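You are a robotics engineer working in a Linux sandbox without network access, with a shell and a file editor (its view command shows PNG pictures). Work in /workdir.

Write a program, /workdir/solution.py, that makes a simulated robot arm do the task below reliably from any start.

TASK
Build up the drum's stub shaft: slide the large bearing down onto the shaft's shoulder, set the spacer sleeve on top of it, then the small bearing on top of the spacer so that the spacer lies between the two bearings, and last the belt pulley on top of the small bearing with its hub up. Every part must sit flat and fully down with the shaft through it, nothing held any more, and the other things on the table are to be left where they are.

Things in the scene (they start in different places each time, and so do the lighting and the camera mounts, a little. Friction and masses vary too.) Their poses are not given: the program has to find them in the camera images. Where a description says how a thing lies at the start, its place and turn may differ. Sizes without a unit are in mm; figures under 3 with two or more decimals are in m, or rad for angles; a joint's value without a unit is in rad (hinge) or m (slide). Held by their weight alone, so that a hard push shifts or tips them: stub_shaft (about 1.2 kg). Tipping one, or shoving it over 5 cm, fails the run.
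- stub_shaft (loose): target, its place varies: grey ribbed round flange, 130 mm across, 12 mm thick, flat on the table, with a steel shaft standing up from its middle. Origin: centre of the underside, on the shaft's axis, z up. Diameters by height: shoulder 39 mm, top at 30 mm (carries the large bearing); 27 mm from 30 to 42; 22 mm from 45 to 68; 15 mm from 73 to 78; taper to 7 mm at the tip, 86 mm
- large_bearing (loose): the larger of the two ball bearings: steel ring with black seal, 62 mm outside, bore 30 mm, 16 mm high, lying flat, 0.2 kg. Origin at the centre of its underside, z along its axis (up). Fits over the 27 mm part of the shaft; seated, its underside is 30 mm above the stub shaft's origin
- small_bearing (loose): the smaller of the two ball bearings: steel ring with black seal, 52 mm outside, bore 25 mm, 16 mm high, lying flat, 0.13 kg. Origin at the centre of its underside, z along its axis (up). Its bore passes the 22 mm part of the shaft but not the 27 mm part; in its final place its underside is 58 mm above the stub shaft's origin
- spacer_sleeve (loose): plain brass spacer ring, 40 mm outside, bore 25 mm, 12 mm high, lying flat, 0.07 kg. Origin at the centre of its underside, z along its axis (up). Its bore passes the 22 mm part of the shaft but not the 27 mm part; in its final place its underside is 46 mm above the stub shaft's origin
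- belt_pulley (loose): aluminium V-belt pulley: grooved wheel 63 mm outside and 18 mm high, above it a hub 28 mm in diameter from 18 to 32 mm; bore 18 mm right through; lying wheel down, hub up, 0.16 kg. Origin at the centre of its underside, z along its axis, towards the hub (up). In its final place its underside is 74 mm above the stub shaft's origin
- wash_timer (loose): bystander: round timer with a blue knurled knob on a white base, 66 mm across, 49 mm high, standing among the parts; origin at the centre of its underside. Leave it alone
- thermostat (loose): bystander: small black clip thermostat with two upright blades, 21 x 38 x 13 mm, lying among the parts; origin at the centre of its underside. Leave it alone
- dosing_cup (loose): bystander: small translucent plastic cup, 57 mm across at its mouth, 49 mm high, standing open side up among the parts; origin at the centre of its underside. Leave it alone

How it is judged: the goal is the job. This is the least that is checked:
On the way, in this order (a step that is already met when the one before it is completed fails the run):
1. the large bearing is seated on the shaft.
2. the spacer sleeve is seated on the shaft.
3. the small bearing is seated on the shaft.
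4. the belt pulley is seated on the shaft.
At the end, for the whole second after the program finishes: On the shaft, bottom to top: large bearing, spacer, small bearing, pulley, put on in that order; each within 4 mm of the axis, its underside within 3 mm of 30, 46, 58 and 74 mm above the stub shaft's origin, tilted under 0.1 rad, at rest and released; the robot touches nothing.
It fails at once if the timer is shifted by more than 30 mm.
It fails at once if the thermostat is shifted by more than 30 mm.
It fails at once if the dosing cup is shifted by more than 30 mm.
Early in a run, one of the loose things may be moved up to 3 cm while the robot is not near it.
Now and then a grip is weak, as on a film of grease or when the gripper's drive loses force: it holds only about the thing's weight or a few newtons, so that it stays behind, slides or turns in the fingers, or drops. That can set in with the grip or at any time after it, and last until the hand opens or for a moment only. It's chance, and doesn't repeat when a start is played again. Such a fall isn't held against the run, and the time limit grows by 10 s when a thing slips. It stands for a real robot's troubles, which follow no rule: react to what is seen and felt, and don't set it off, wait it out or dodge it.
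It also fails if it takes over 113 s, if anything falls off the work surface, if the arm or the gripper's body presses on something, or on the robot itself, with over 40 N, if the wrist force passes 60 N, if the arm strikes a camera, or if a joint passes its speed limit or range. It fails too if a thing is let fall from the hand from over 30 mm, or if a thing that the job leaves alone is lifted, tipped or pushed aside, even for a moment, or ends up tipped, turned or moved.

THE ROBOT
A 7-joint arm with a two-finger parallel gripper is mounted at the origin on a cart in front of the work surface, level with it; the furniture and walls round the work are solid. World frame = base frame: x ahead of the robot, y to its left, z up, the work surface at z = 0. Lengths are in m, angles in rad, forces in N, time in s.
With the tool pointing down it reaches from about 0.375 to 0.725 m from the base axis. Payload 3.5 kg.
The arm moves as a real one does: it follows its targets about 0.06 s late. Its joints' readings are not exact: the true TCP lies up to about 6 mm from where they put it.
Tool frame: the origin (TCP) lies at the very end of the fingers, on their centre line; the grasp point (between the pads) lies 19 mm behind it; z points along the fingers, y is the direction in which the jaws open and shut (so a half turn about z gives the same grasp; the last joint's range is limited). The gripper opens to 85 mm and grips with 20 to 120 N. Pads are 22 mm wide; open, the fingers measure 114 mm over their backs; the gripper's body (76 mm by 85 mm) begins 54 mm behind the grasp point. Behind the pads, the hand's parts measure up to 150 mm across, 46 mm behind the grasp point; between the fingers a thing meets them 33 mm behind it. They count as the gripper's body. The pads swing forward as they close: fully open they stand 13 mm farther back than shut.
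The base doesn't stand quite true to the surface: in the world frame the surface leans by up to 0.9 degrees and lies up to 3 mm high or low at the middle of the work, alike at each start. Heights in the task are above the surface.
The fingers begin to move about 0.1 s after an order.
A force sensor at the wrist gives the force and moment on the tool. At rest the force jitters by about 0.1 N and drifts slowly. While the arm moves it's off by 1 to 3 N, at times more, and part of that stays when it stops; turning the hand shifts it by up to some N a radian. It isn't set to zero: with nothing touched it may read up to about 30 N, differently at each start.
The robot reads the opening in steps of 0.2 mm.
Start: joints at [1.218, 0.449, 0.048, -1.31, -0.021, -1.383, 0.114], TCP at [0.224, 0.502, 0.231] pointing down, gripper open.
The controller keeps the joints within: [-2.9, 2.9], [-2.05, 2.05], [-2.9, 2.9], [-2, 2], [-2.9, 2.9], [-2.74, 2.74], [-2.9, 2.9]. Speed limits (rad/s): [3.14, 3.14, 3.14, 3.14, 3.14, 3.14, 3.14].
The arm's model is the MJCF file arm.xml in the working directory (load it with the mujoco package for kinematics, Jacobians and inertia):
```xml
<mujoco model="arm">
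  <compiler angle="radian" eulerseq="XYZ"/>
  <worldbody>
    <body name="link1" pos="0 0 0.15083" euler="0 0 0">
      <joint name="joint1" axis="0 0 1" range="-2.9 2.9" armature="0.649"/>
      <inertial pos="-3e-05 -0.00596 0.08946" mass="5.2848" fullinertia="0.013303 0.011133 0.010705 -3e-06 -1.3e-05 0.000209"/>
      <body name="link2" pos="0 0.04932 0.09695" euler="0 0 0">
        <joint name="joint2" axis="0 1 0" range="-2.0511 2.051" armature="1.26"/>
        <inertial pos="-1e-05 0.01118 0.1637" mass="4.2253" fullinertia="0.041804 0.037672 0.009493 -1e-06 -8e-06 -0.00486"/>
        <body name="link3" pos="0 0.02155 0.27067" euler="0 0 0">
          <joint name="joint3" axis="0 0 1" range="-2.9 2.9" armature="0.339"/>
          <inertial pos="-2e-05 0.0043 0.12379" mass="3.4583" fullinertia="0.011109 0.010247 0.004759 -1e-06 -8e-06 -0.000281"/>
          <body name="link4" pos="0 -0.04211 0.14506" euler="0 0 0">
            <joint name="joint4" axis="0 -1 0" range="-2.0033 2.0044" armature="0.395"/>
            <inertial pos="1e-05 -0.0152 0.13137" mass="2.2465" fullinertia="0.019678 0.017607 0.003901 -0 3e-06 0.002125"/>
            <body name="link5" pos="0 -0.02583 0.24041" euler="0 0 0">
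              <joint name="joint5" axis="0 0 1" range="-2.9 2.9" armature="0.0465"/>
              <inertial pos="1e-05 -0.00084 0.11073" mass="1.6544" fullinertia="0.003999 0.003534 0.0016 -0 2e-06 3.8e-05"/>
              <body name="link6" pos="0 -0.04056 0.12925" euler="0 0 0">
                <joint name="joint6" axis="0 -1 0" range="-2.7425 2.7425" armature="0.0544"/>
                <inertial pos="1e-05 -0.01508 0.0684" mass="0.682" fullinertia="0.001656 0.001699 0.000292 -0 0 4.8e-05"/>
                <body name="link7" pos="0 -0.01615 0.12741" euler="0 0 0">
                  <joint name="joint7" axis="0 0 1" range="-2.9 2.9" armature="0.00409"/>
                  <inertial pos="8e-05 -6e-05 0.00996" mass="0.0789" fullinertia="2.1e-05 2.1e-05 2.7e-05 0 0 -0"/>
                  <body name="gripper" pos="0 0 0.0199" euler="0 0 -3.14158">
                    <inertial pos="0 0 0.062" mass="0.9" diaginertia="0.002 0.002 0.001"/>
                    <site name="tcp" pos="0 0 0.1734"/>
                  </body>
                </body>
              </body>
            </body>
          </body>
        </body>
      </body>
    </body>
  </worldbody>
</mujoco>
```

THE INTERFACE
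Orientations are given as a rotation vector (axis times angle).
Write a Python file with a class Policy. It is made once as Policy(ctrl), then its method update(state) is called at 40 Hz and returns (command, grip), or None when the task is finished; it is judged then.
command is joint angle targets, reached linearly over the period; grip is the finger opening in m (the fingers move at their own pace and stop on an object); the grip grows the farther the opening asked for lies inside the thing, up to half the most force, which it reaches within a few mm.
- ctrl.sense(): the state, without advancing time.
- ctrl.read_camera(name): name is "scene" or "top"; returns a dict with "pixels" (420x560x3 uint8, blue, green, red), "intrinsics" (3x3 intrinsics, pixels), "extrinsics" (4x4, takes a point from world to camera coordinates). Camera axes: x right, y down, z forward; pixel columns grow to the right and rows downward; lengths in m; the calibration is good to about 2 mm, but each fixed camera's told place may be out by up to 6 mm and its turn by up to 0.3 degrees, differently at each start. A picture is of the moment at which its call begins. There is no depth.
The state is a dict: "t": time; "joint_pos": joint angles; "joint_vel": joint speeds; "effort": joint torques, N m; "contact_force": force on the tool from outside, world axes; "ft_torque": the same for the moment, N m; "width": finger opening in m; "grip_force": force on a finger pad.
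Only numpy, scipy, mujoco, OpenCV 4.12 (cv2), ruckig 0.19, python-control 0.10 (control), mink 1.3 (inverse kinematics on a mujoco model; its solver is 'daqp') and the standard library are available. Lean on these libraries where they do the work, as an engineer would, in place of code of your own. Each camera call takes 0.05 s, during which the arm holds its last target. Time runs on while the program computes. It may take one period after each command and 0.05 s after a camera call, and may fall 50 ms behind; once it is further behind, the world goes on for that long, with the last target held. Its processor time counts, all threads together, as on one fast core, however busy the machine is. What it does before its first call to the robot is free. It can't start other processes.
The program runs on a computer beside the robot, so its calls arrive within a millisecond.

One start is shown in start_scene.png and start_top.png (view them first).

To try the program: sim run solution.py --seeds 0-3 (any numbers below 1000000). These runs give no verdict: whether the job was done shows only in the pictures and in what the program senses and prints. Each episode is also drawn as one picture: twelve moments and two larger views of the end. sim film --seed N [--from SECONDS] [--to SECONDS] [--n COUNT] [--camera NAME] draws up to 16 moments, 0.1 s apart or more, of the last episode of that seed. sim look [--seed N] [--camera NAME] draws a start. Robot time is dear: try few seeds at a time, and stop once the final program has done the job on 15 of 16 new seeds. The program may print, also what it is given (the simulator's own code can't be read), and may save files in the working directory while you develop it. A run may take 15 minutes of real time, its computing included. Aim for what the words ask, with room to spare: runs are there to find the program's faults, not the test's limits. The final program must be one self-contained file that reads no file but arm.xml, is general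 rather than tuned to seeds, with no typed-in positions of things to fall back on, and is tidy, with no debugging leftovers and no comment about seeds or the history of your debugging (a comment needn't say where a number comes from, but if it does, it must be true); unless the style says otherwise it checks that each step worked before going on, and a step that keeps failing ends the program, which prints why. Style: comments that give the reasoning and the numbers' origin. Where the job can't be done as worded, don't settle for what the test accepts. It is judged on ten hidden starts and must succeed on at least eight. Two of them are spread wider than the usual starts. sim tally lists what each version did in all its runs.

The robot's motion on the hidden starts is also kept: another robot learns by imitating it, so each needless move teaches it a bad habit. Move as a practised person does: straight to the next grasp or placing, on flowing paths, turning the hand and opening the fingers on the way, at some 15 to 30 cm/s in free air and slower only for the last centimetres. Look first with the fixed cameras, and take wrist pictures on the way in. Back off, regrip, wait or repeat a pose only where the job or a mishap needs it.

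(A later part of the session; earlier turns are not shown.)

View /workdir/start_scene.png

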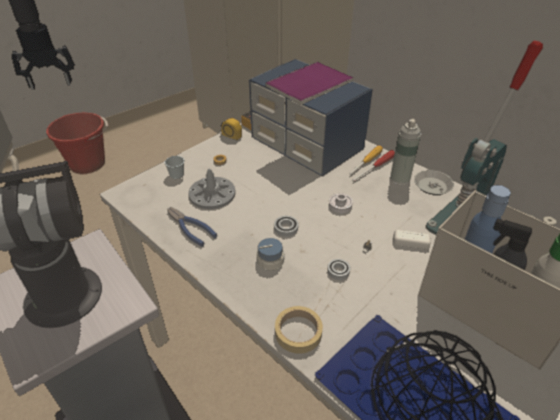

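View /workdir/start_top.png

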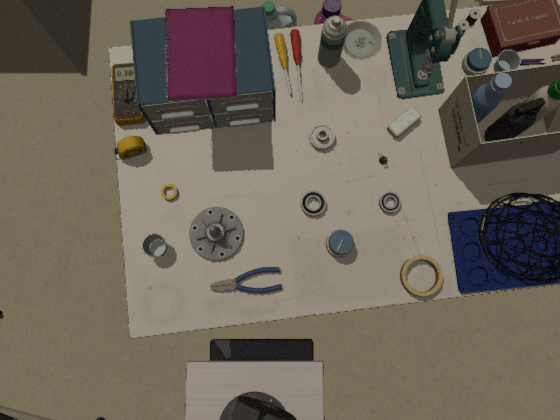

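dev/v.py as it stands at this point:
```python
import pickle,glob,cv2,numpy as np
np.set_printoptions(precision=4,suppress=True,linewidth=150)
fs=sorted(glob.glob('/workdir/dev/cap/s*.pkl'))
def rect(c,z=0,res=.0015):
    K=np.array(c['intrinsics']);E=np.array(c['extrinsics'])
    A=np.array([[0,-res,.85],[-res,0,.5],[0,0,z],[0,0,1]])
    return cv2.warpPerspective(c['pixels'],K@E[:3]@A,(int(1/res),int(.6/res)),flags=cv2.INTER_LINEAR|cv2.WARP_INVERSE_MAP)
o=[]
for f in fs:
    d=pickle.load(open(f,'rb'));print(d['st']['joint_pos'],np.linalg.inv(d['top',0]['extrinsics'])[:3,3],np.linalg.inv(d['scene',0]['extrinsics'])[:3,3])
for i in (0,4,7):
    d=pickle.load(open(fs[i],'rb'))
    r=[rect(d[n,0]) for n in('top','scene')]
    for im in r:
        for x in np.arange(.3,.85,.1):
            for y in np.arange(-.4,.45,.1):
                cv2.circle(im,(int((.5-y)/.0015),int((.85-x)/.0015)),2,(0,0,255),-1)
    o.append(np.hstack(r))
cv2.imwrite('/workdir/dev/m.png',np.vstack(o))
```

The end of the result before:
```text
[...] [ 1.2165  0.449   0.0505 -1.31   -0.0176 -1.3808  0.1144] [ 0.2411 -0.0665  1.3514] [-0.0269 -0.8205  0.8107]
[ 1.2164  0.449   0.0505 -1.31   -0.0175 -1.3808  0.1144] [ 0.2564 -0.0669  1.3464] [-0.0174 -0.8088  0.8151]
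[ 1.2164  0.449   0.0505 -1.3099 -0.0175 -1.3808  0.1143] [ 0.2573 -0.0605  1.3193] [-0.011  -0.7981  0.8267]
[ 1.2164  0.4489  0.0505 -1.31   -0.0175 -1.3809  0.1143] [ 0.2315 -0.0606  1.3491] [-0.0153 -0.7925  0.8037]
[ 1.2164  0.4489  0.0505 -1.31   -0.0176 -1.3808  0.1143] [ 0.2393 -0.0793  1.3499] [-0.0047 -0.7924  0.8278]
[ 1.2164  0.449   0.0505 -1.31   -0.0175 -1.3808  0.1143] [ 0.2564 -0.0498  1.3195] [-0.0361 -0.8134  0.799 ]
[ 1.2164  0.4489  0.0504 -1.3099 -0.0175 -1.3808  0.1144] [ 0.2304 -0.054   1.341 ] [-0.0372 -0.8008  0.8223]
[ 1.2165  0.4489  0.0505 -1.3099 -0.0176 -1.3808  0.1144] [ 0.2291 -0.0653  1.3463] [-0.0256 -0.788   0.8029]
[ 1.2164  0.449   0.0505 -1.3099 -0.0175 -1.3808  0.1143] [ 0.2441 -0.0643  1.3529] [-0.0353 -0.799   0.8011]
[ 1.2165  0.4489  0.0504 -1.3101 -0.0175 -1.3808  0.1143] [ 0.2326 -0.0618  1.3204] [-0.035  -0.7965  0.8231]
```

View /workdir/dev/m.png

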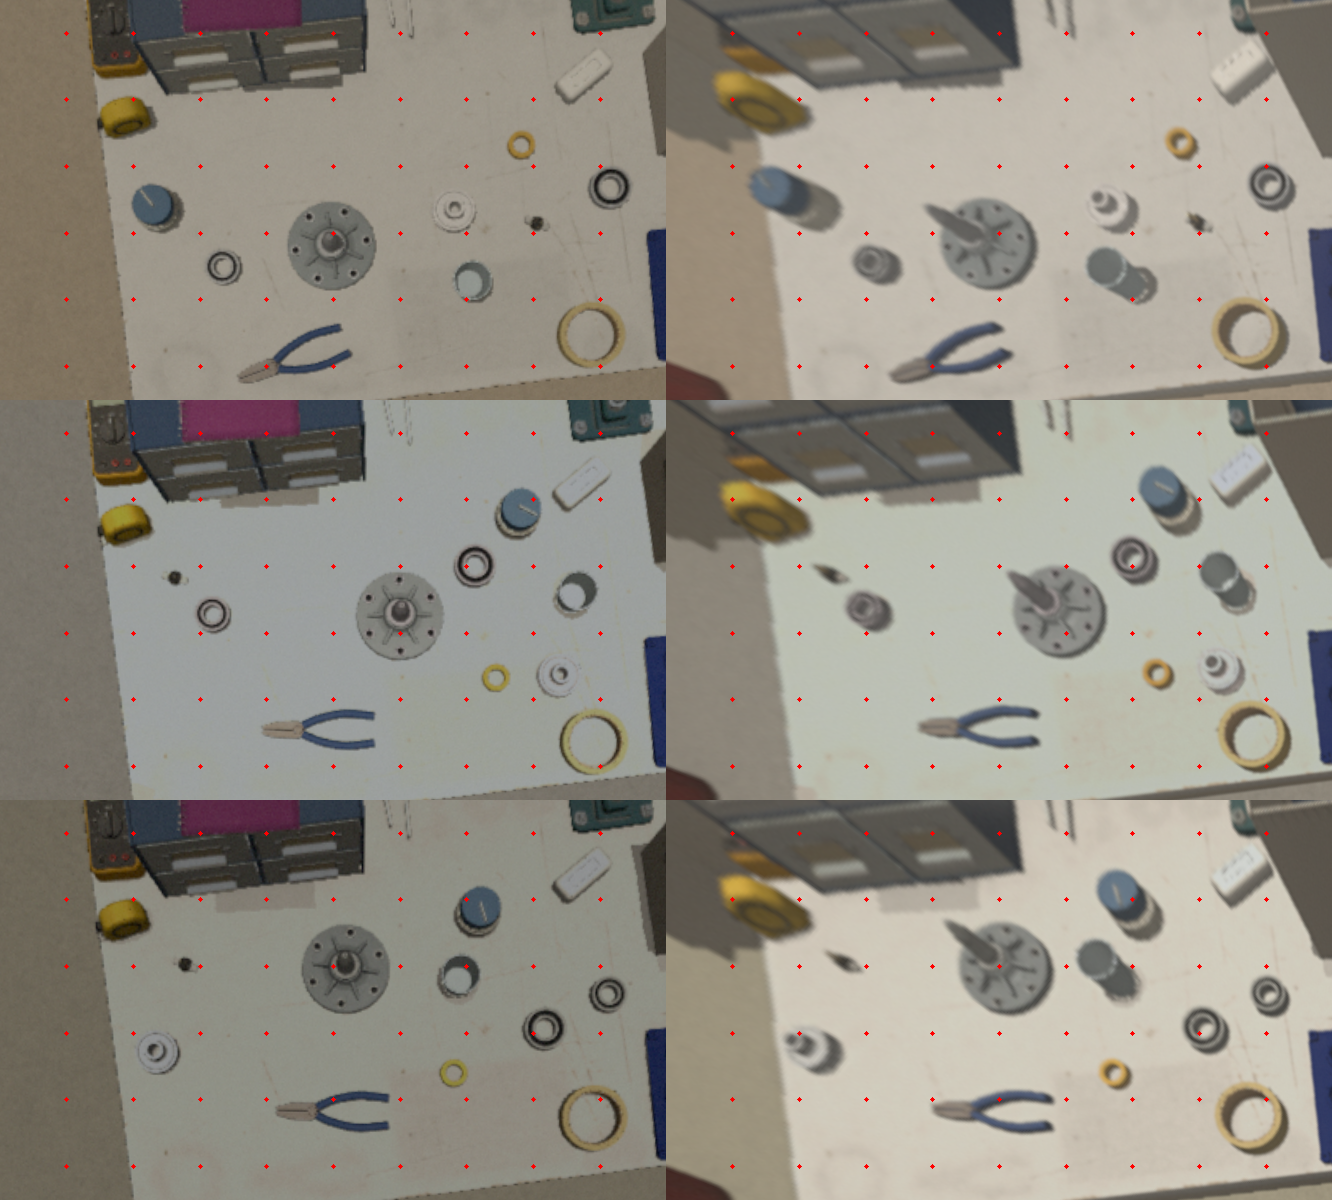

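```bash
cd /workdir; mkdir -p dev/log; cat > dev/probe.py <<'E'
import numpy as np, pickle, zlib, mujoco
from scipy.spatial.transform import Rotation as Rot
DT=.025
class Policy:
    def __init__(s, ctrl):
        s.c=ctrl; s.m=mujoco.MjModel.from_xml_path('arm.xml'); s.d=mujoco.MjData(s.m)
        s.g=s.run(); s.log=[]; s.ims=[]; s.w=.085; s.tag=''
    def fk(s,q):
        s.d.qpos[:]=q; mujoco.mj_kinematics(s.m,s.d); mujoco.mj_comPos(s.m,s.d)
        return s.d.site_xpos[0].copy(), s.d.site_xmat[0].reshape(3,3).copy()
    def ik(s,p,yaw):
        R=Rot.from_euler('z',yaw).as_matrix()@np.diag([1,-1,-1]); q=s.q.copy(); J=np.zeros((6,7))
        for i in range(4):
            a,b=s.fk(q); mujoco.mj_jacSite(s.m,s.d,J[:3],J[3:],0)
            e=np.r_[p-a,Rot.from_matrix(R@b.T).as_rotvec()]
            k=[0,1,3,4,5,6]; q[k]+=np.linalg.solve(J[:,k],e)
        s.q=q; s.p=np.array(p,float); s.yaw=yaw
    def move(s,p,yaw,v=.2):
        p0,y0=s.p.copy(),s.yaw; n=int(max(np.linalg.norm(p-p0)/v,abs(yaw-y0)/1.,.5)/DT)
        for i in range(1,n+1):
            u=i/n;u=u**3*(10-15*u+6*u*u); s.ik(p0+(p-p0)*u,y0+(yaw-y0)*u); yield
    def wait(s,t):
        for i in range(int(t/DT)): yield
    def snap(s):
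        s.ims.append((s.st,s.tag,s.c.read_camera('scene'),s.c.read_camera('top')))
    def touch(s,v=.012):
        yield from s.wait(.2)
        f0=s.st['contact_force'].copy()
        while s.p[2]>-.03:
            s.ik(s.p-[0,0,v*DT],s.yaw); yield
            if s.st['contact_force'][2]-f0[2]>3: break
        print(s.tag,'w %.4f'%s.st['width'],'cmd',s.p,'meas',s.fk(s.st['joint_pos'])[0],s.st['contact_force']-f0)
        yield from s.wait(.3)
        print('    settled',s.fk(s.st['joint_pos'])[0],s.st['contact_force']-f0)
        s.snap(); yield
    def run(s):
        np.set_printoptions(precision=4,suppress=True)
        s.q=np.array(s.st['joint_pos']); p,R=s.fk(s.q); s.p=p; s.yaw=np.arctan2(R[1,0],R[0,0]); print(p,R,s.yaw)
        Y=s.yaw+(np.radians(60)-s.yaw+np.pi/2)%np.pi-np.pi/2
        s.snap(); s.w=.03
        for i,(x,y) in enumerate([(.40,.25),(.63,.15),(.66,-.03),(.385,-.05),(.46,-.31)]):
            s.tag='p%d'%i
            yield from s.move(np.array([x,y,.12]),Y)
            yield from s.move(np.array([x,y,.012]),Y)
            yield from s.touch()
            if i==1:
                for w in (0,.045,.06,.072,.085):
                    yield from s.move(s.p+[0,0,.012 if w==0 else .002],Y); s.w=w
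                    yield from s.wait(.5)
                    yield from s.touch()
                yield from s.move(s.p+[0,0,.03],Y); s.w=.03
            yield from s.move(np.array([x,y,.12]),Y)
    def update(s, st):
        s.st=st
        try: next(s.g)
        except StopIteration:
            i='%08x'%zlib.crc32(np.array(s.ims[0][3]['extrinsics']).tobytes())
            pickle.dump((s.log,s.ims),open('/workdir/dev/log/probe_%s.pkl'%i,'wb')); return None
        s.log.append((st,s.p.copy(),s.fk(st['joint_pos'])[0],s.w,s.q.copy()))
        return s.q,s.w
E
sim run dev/probe.py --seeds 0;sim run dev/probe.py --seeds 4; ls dev/log pics
```

```text
seed 0: ran (31.92 s)
  peaks (forces smoothed over 0.04 s; joint_speed as a share of its limit): {'wrist_N': 42.63, 'joint_speed': 0.41}
  printed:
    [0.2227 0.5037 0.2309] [[ 0.4078  0.9131 -0.0037]
     [ 0.9131 -0.4078  0.0037]
     [ 0.0018 -0.0049 -1.    ]] 1.1507499943208606
    p0 w 0.0299 cmd [0.4    0.25   0.0051] meas [0.4002 0.2501 0.0059] [-0.2044 -0.1575  6.353 ]
        settled [0.4001 0.2501 0.0058] [ 0.0248 -0.2687  8.9445]
    p1 w 0.0299 cmd [0.63   0.15   0.0066] meas [0.63   0.1516 0.008 ] [-0.6751  1.1838  8.1129]
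        settled [0.6299 0.1516 0.0079] [-1.1013  1.841   9.0731]
    p1 w -0.0000 cmd [0.63   0.15   0.0075] meas [0.63   0.1503 0.0083] [-0.7103  0.3988  7.747 ]
        settled [0.63   0.1503 0.0082] [-1.0943  0.7724  6.9853]
    p1 w 0.0450 cmd [0.63  0.15  0.005] meas [0.6306 0.1495 0.0063] [-0.7898  0.7271  5.8409]
        settled [0.6306 0.1496 0.0063] [-0.5642 -0.1632  4.7632]
    p1 w 0.0600 cmd [0.63  0.15  0.001] meas [0.6308 0.15   0.0034] [-0.9013  0.5775  9.14  ]
        settled [0.6308 0.15   0.0033] [-0.8408  0.0045 11.0426]
    p1 w 0.0719 cmd [ 0.63    0.15   -0.0009] meas [0.6304 0.1501 0.0003] [-0.5389  0.0882  6.7218]
        settled [0.6304 0.1501 0.0003] [-1.2371  0.6009  7.4557]
    p1 w 0.0851 cmd [ 0.63    0.15   -0.0058] meas [ 0.6303  0.1501 -0.0043] [-0.3172  0.4675  3.3313]
        settled [ 0.6303  0.1501 -0.0044] [-1.3241  0.9527  8.0932]
    p2 w 0.0299 cmd [ 0.66  -0.03   0.006] meas [ 0.6602 -0.0299  0.007 ] [-0.0865  0.6075  6.1193]
        settled [ 0.6602 -0.03    0.007 ] [-0.1879  1.      6.716 ]
    p3 w 0.0299 cmd [ 0.385  -0.05   -0.0123] meas [ 0.4604 -0.0497  0.0175] [-1.2154  0.3898  4.2691]
        settled [ 0.4604 -0.0497  0.0172] [-3.6798  1.3197 12.2371]
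    p4 w 0.0299 cmd [ 0.46   -0.31    0.0021] meas [ 0.46  -0.31   0.003] [-0.0429  0.6622  6.1208]
        settled [ 0.4601 -0.31    0.0029] [0.2229 1.0996 9.888 ]
seed 0 drawn, picture: /workdir/pics/film_15_0.png
1 run
seed 4: ran (32.87 s)
  peaks (forces smoothed over 0.04 s; joint_speed as a share of its limit): {'wrist_N': 34.97, 'joint_speed': 0.41}
  printed:
    [0.2227 0.5037 0.2309] [[ 0.4077  0.9131 -0.0037]
     [ 0.9131 -0.4077  0.0037]
     [ 0.0019 -0.0049 -1.    ]] 1.150866656723112
    p0 w 0.0299 cmd [0.4    0.25   0.0051] meas [0.4002 0.2501 0.0059] [-0.4961 -0.1502  5.9729]
        settled [0.4001 0.2501 0.0059] [-0.4098 -0.2933  9.1217]
    p1 w 0.0299 cmd [0.63   0.15   0.0066] meas [0.6299 0.1516 0.0079] [-0.4134  0.7471  8.5046]
        settled [0.6299 0.1516 0.0079] [-0.9214  1.3874  9.1209]
    p1 w -0.0000 cmd [0.63   0.15   0.0075] meas [0.63   0.1503 0.0083] [-0.4568  0.0863  8.0028]
        settled [0.63   0.1503 0.0082] [-0.7849  0.5273  7.5038]
    p1 w 0.0450 cmd [0.63   0.15   0.0047] meas [0.6308 0.1499 0.0063] [-0.1732  1.2455  4.3683]
        settled [0.6308 0.1499 0.0062] [-0.4359  0.7319  6.7221]
    p1 w 0.0600 cmd [0.63   0.15   0.0016] meas [0.6304 0.15   0.0035] [-1.0119 -0.1315  3.1617]
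        settled [0.6304 0.1499 0.0034] [-1.4712  0.0418  8.9296]
    p1 w 0.0719 cmd [ 0.63    0.15   -0.0012] meas [0.6307 0.1502 0.0003] [-0.9437 -0.2598  4.5773]
        settled [0.6308 0.1503 0.0003] [-0.9653 -0.6589  6.8473]
    p1 w 0.0851 cmd [ 0.63    0.15   -0.0061] meas [ 0.6302  0.15   -0.0044] [-1.5318  1.4444  7.7717]
        settled [ 0.6302  0.15   -0.0044] [-1.4481  1.1787 10.3162]
    p2 w 0.0299 cmd [ 0.66  -0.03   0.006] meas [ 0.6602 -0.0301  0.007 ] [-0.5198  0.4556  5.7595]
        settled [ 0.6602 -0.0301  0.007 ] [-0.6209  0.798   7.0467]
    p3 w 0.0299 cmd [ 0.385  -0.05   -0.0228] meas [ 0.4643 -0.0497  0.0073] [-1.5576  0.6591  5.1882]
        settled [ 0.4644 -0.0496  0.0071] [-4.6408  1.848  12.5401]
    p4 w 0.0299 cmd [ 0.46   -0.31    0.0021] meas [ 0.4601 -0.3101  0.003 ] [0.1964 1.806  7.5033]
        settled [ 0.46   -0.3101  0.0029] [ 0.3816  2.3334 10.3965]
seed 4 drawn, picture: /workdir/pics/film_16_4.png
1 run
dev/log:
probe_2604a5b5.pkl
probe_5753ac4f.pkl

pics:
film_15_0.png
film_16_4.png
look_1.png
look_2.png
```

```bash
cd /workdir; python -c "import matplotlib; print(matplotlib.__version__)"; cat > dev/plot.py <<'E'
import numpy as np,cv2
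def plot(t,rows,fn,W=1700,H=220):
    out=[]
    for name,Y in rows:
        Y=np.asarray(Y,float).reshape(len(t),-1); im=np.full((H,W,3),255,np.uint8); lo,hi=np.nanmin(Y),np.nanmax(Y)+1e-9
        X=(t-t[0])/(t[-1]-t[0])*(W-70)+60
        step=1 if t[-1]-t[0]>6 else .25
        for s in np.arange(np.ceil(t[0]),t[-1],step):
            x=int((s-t[0])/(t[-1]-t[0])*(W-70)+60);cv2.line(im,(x,0),(x,H),(225,)*3);cv2.putText(im,'%g'%s,(x,H-3),0,.35,(0,0,0))
        for v in np.linspace(lo,hi,5):
            y=int(H-15-(v-lo)/(hi-lo)*(H-30));cv2.line(im,(60,y),(W,y),(225,)*3);cv2.putText(im,'%.3g'%v,(0,y),0,.4,(0,0,0))
        for k in range(Y.shape[1]):
            cv2.polylines(im,[np.int32(np.c_[X,H-15-(Y[:,k]-lo)/(hi-lo)*(H-30)]*16)],False,[(0,0,255),(0,160,0),(255,0,0),(0,0,0),(200,0,200),(0,180,200),(150,150,0)][k],1,cv2.LINE_AA,4)
        cv2.putText(im,name,(70,14),0,.5,(0,0,0));out.append(im)
    cv2.imwrite(fn,np.vstack(out))
E
cat > dev/v.py <<'E'
import pickle,glob,cv2,numpy as np
from plot import plot
log,ims=pickle.load(open(sorted(glob.glob('/workdir/dev/log/probe*'))[0],'rb'))
log=[l for l in log if l[0]['t']<21]
t=np.array([l[0]['t'] for l in log]);g=lambda k:np.array([l[0][k] for l in log])
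c=np.array([l[1] for l in log]);m=np.array([l[2] for l in log])
cl=np.array([np.interp(t-.085,t,c[:,k]) for k in range(3)]).T
plot(t,[('pos',m),('err mm (lag removed)',np.clip(1e3*(m-cl),-4,4)),('F',np.clip(g('contact_force')-g('contact_force')[0],-5,12)),('T',np.clip(g('ft_torque')-g('ft_torque')[0],-.3,.3)),('w',np.c_[g('width'),[l[3] for l in log]])],'/workdir/dev/m.png')
o=[]
for st,tag,s,tp in ims[1:9]:
    o.append(np.hstack([s['pixels'][0:300,100:420],tp['pixels'][60:360,130:400]]))
cv2.imwrite('/workdir/dev/z1.png',np.vstack([np.hstack(o[i:i+3]) for i in (0,3)]+[np.hstack(o[5:8])]))
E
python dev/v.py; python - <<'E'
import mujoco,numpy as np
from scipy.spatial.transform import Rotation as Rot
m=mujoco.MjModel.from_xml_path('/workdir/arm.xml');d=mujoco.MjData(m)
np.set_printoptions(precision=2,suppress=True,linewidth=150)
def ik(p,q3,q):
    R=Rot.from_euler('z',1.0).as_matrix()@np.diag([1,-1,-1]);J=np.zeros((6,7));q=q.copy();q[2]=q3
    for i in range(60):
        d.qpos[:]=q;mujoco.mj_kinematics(m,d);mujoco.mj_comPos(m,d);mujoco.mj_jacSite(m,d,J[:3],J[3:],0)
        e=np.r_[p-d.site_xpos[0],Rot.from_matrix(R@d.site_xmat[0].reshape(3,3).T).as_rotvec()]
        k=[0,1,3,4,5,6];q[k]+=.4*np.linalg.solve(J[:,k],e)
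    return q
for r in (.375,.40,.43,.46,.72):
  for sg in (1,-1):
    q=np.array([0,.45,0,-1.6,0,-1.1,0.])
    for q3 in sg*np.arange(0,1.6,.3):
        q=ik(np.array([r,0,.005]),q3,q);print(r,q,d.xpos[4])
E
```

View /workdir/dev/m.png

View /workdir/dev/z1.png

```text
3.11.2
0.375 [ 0.14  0.4   0.   -2.14 -0.   -0.6  -0.86] [0.16 0.05 0.63]
0.375 [-0.11  0.35  0.3  -2.22 -0.18 -0.6  -0.68] [0.16 0.01 0.63]
0.375 [-0.36  0.32  0.6  -2.29 -0.32 -0.6  -0.52] [ 0.16 -0.02  0.63]
0.375 [-0.61  0.32  0.9  -2.36 -0.44 -0.63 -0.37] [ 0.16 -0.06  0.63]
0.375 [-0.84  0.36  1.2  -2.41 -0.55 -0.67 -0.22] [ 0.16 -0.1   0.62]
0.375 [-1.05  0.47  1.5  -2.45 -0.7  -0.79 -0.03] [ 0.17 -0.16  0.6 ]
0.375 [ 0.14  0.4  -0.   -2.14 -0.   -0.6  -0.86] [0.16 0.05 0.63]
0.375 [ 0.39  0.49 -0.3  -2.06  0.24 -0.63 -1.07] [0.16 0.1  0.62]
0.375 [ 0.6   0.63 -0.6  -1.97  0.54 -0.7  -1.33] [0.16 0.16 0.6 ]
0.375 [ 0.75  0.83 -0.9  -1.9   0.87 -0.86 -1.61] [0.18 0.23 0.55]
0.375 [ 0.83  1.12 -1.2  -1.86  1.2  -1.12 -1.85] [0.2  0.3  0.47]
0.375 [ 0.82  1.46 -1.5  -1.84  1.48 -1.47 -2.01] [0.23 0.35 0.34]
0.4 [ 0.13  0.44  0.   -2.07 -0.   -0.63 -0.87] [0.17 0.05 0.62]
0.4 [-0.12  0.39  0.3  -2.15 -0.19 -0.63 -0.68] [0.17 0.01 0.63]
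0.4 [-0.37  0.37  0.6  -2.22 -0.35 -0.64 -0.52] [ 0.17 -0.03  0.63]
0.4 [-0.61  0.37  0.9  -2.29 -0.48 -0.67 -0.36] [ 0.18 -0.07  0.62]
0.4 [-0.84  0.43  1.2  -2.34 -0.61 -0.73 -0.19] [ 0.18 -0.12  0.61]
0.4 [-1.04  0.57  1.5  -2.38 -0.77 -0.88  0.  ] [ 0.19 -0.19  0.58]
0.4 [ 0.13  0.44 -0.   -2.07 -0.   -0.63 -0.87] [0.17 0.05 0.62]
0.4 [ 0.37  0.53 -0.3  -1.98  0.24 -0.66 -1.08] [0.17 0.1  0.61]
0.4 [ 0.58  0.67 -0.6  -1.9   0.54 -0.74 -1.34] [0.18 0.16 0.59]
0.4 [ 0.72  0.87 -0.9  -1.83  0.87 -0.9  -1.6 ] [0.19 0.23 0.54]
0.4 [ 0.8   1.14 -1.2  -1.79  1.2  -1.15 -1.82] [0.21 0.3  0.46]
0.4 [ 0.79  1.47 -1.5  -1.77  1.48 -1.48 -1.97] [0.24 0.34 0.33]
0.43 [ 0.13  0.49  0.   -1.98 -0.   -0.67 -0.87] [0.19 0.05 0.61]
0.43 [-0.12  0.44  0.3  -2.06 -0.2  -0.67 -0.69] [0.19 0.01 0.62]
0.43 [-0.37  0.42  0.6  -2.14 -0.37 -0.69 -0.51] [ 0.19 -0.03  0.62]
0.43 [-0.61  0.44  0.9  -2.2  -0.52 -0.73 -0.35] [ 0.19 -0.08  0.61]
0.43 [-0.83  0.5   1.2  -2.26 -0.67 -0.81 -0.17] [ 0.2  -0.14  0.59]
0.43 [-1.02  0.67  1.5  -2.3  -0.84 -0.98  0.02] [ 0.21 -0.21  0.55]
0.43 [ 0.13  0.49 -0.   -1.98 -0.   -0.67 -0.87] [0.19 0.05 0.61]
0.43 [ 0.35  0.58 -0.3  -1.89  0.25 -0.71 -1.09] [0.19 0.1  0.6 ]
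0.43 [ 0.55  0.72 -0.6  -1.81  0.55 -0.79 -1.34] [0.2  0.16 0.58]
0.43 [ 0.69  0.92 -0.9  -1.74  0.88 -0.94 -1.58] [0.21 0.23 0.53]
0.43 [ 0.76  1.18 -1.2  -1.7   1.19 -1.18 -1.78] [0.23 0.29 0.44]
0.43 [ 0.75  1.47 -1.5  -1.68  1.48 -1.49 -1.92] [0.25 0.33 0.33]
0.46 [ 0.12  0.54  0.   -1.88 -0.   -0.72 -0.88] [0.21 0.05 0.6 ]
0.46 [-0.12  0.49  0.3  -1.97 -0.21 -0.71 -0.69] [0.21 0.01 0.61]
0.46 [-0.36  0.47  0.6  -2.05 -0.39 -0.73 -0.51] [ 0.21 -0.04  0.61]
0.46 [-0.6   0.5   0.9  -2.12 -0.56 -0.78 -0.34] [ 0.21 -0.09  0.6 ]
0.46 [-0.82  0.58  1.2  -2.17 -0.72 -0.88 -0.17] [ 0.22 -0.15  0.57]
0.46 [-0.99  0.77  1.5  -2.21 -0.9  -1.08  0.02] [ 0.23 -0.23  0.52]
0.46 [ 0.12  0.54 -0.   -1.88 -0.   -0.72 -0.88] [0.21 0.05 0.6 ]
0.46 [ 0.34  0.63 -0.3  -1.8   0.26 -0.75 -1.1 ] [0.21 0.11 0.59]
0.46 [ 0.52  0.77 -0.6  -1.71  0.56 -0.84 -1.33] [0.22 0.17 0.56]
0.46 [ 0.65  0.96 -0.9  -1.65  0.88 -0.99 -1.56] [0.23 0.23 0.51]
0.46 [ 0.72  1.21 -1.2  -1.61  1.19 -1.21 -1.75] [0.24 0.29 0.43]
0.46 [ 0.72  1.48 -1.5  -1.59  1.48 -1.5  -1.87] [0.26 0.32 0.33]
0.72 [ 0.07  1.08  0.   -0.81 -0.   -1.25 -0.93] [0.36 0.06 0.44]
0.72 [-0.05  1.03  0.3  -0.91 -0.27 -1.24 -0.8 ] [0.36 0.01 0.45]
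0.72 [-0.2   1.01  0.6  -1.   -0.52 -1.26 -0.68] [ 0.36 -0.04  0.45]
0.72 [-0.35  1.04  0.9  -1.09 -0.77 -1.33 -0.55] [ 0.37 -0.09  0.43]
0.72 [-0.48  1.12  1.2  -1.15 -1.01 -1.45 -0.45] [ 0.37 -0.13  0.39]
0.72 [-0.57  1.27  1.5  -1.19 -1.26 -1.62 -0.38] [ 0.38 -0.16  0.33]
0.72 [ 0.07  1.08 -0.   -0.81 -0.   -1.25 -0.93] [0.36 0.06 0.44]
0.72 [ 0.17  1.17 -0.3  -0.72  0.29 -1.28 -1.04] [0.37 0.09 0.42]
0.72 [ 0.23  1.26 -0.6  -0.65  0.59 -1.34 -1.13] [0.37 0.12 0.4 ]
0.72 [ 0.26  1.36 -0.9  -0.6   0.89 -1.4  -1.2 ] [0.37 0.15 0.37]
0.72 [ 0.26  1.45 -1.2  -0.57  1.19 -1.48 -1.26] [0.38 0.16 0.34]
0.72 [ 0.25  1.54 -1.5  -0.55  1.49 -1.56 -1.31] [0.38 0.17 0.3 ]
```

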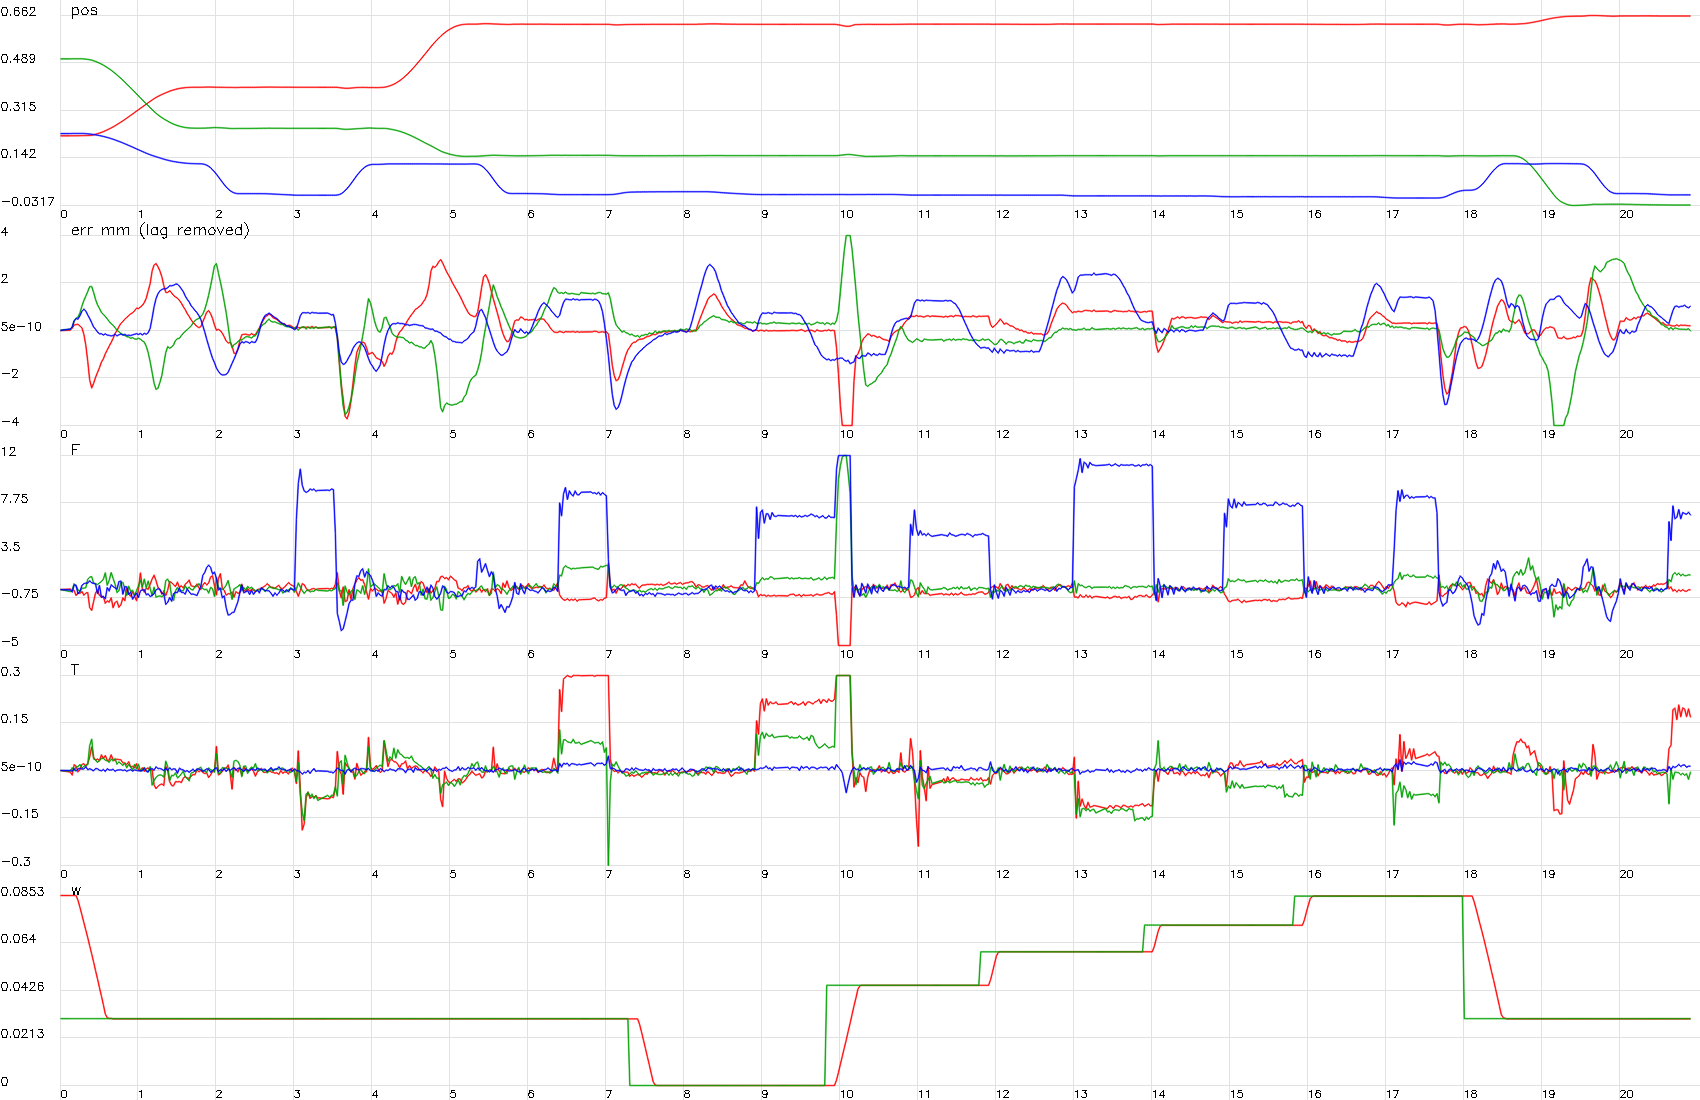

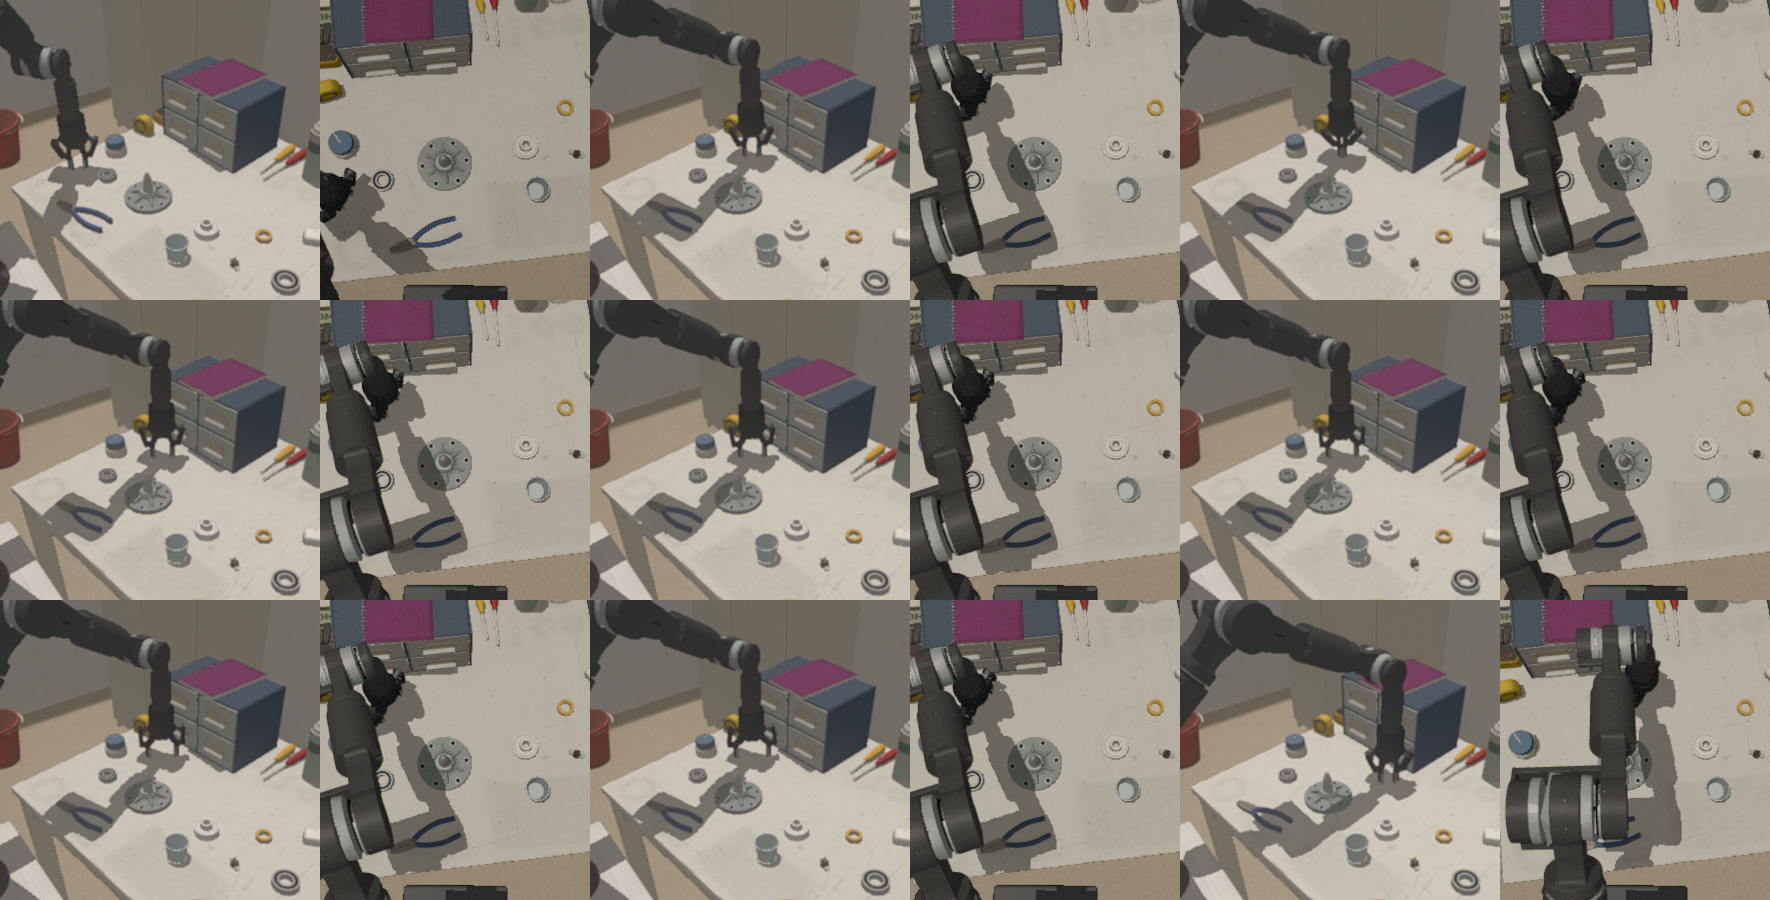

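```bash
cd /workdir; cat > dev/v.py <<'E'
import pickle,glob,cv2,numpy as np
import matplotlib; matplotlib.use('Agg'); import matplotlib.pyplot as P
log,ims=pickle.load(open(sorted(glob.glob('/workdir/dev/log/probe*'))[0],'rb'))
log=[l for l in log if l[0]['t']<23]
t=np.array([l[0]['t'] for l in log]);g=lambda k:np.array([l[0][k] for l in log])
c=np.array([l[4] for l in log]);m=g('joint_pos')
f,a=P.subplots(7,1,figsize=(18,13))
for k in range(7):
    cl=np.interp(t-.085,t,c[:,k]); a[k].plot(t,1e3*(m[:,k]-cl)); v=np.gradient(cl,t); a[k].plot(t,np.clip(v*10,-5,5)); a[k].grid(); a[k].set_ylim(-8,8)
P.tight_layout();P.savefig('/workdir/dev/m.png',dpi=95)
E
python dev/v.py
```

View /workdir/dev/m.png

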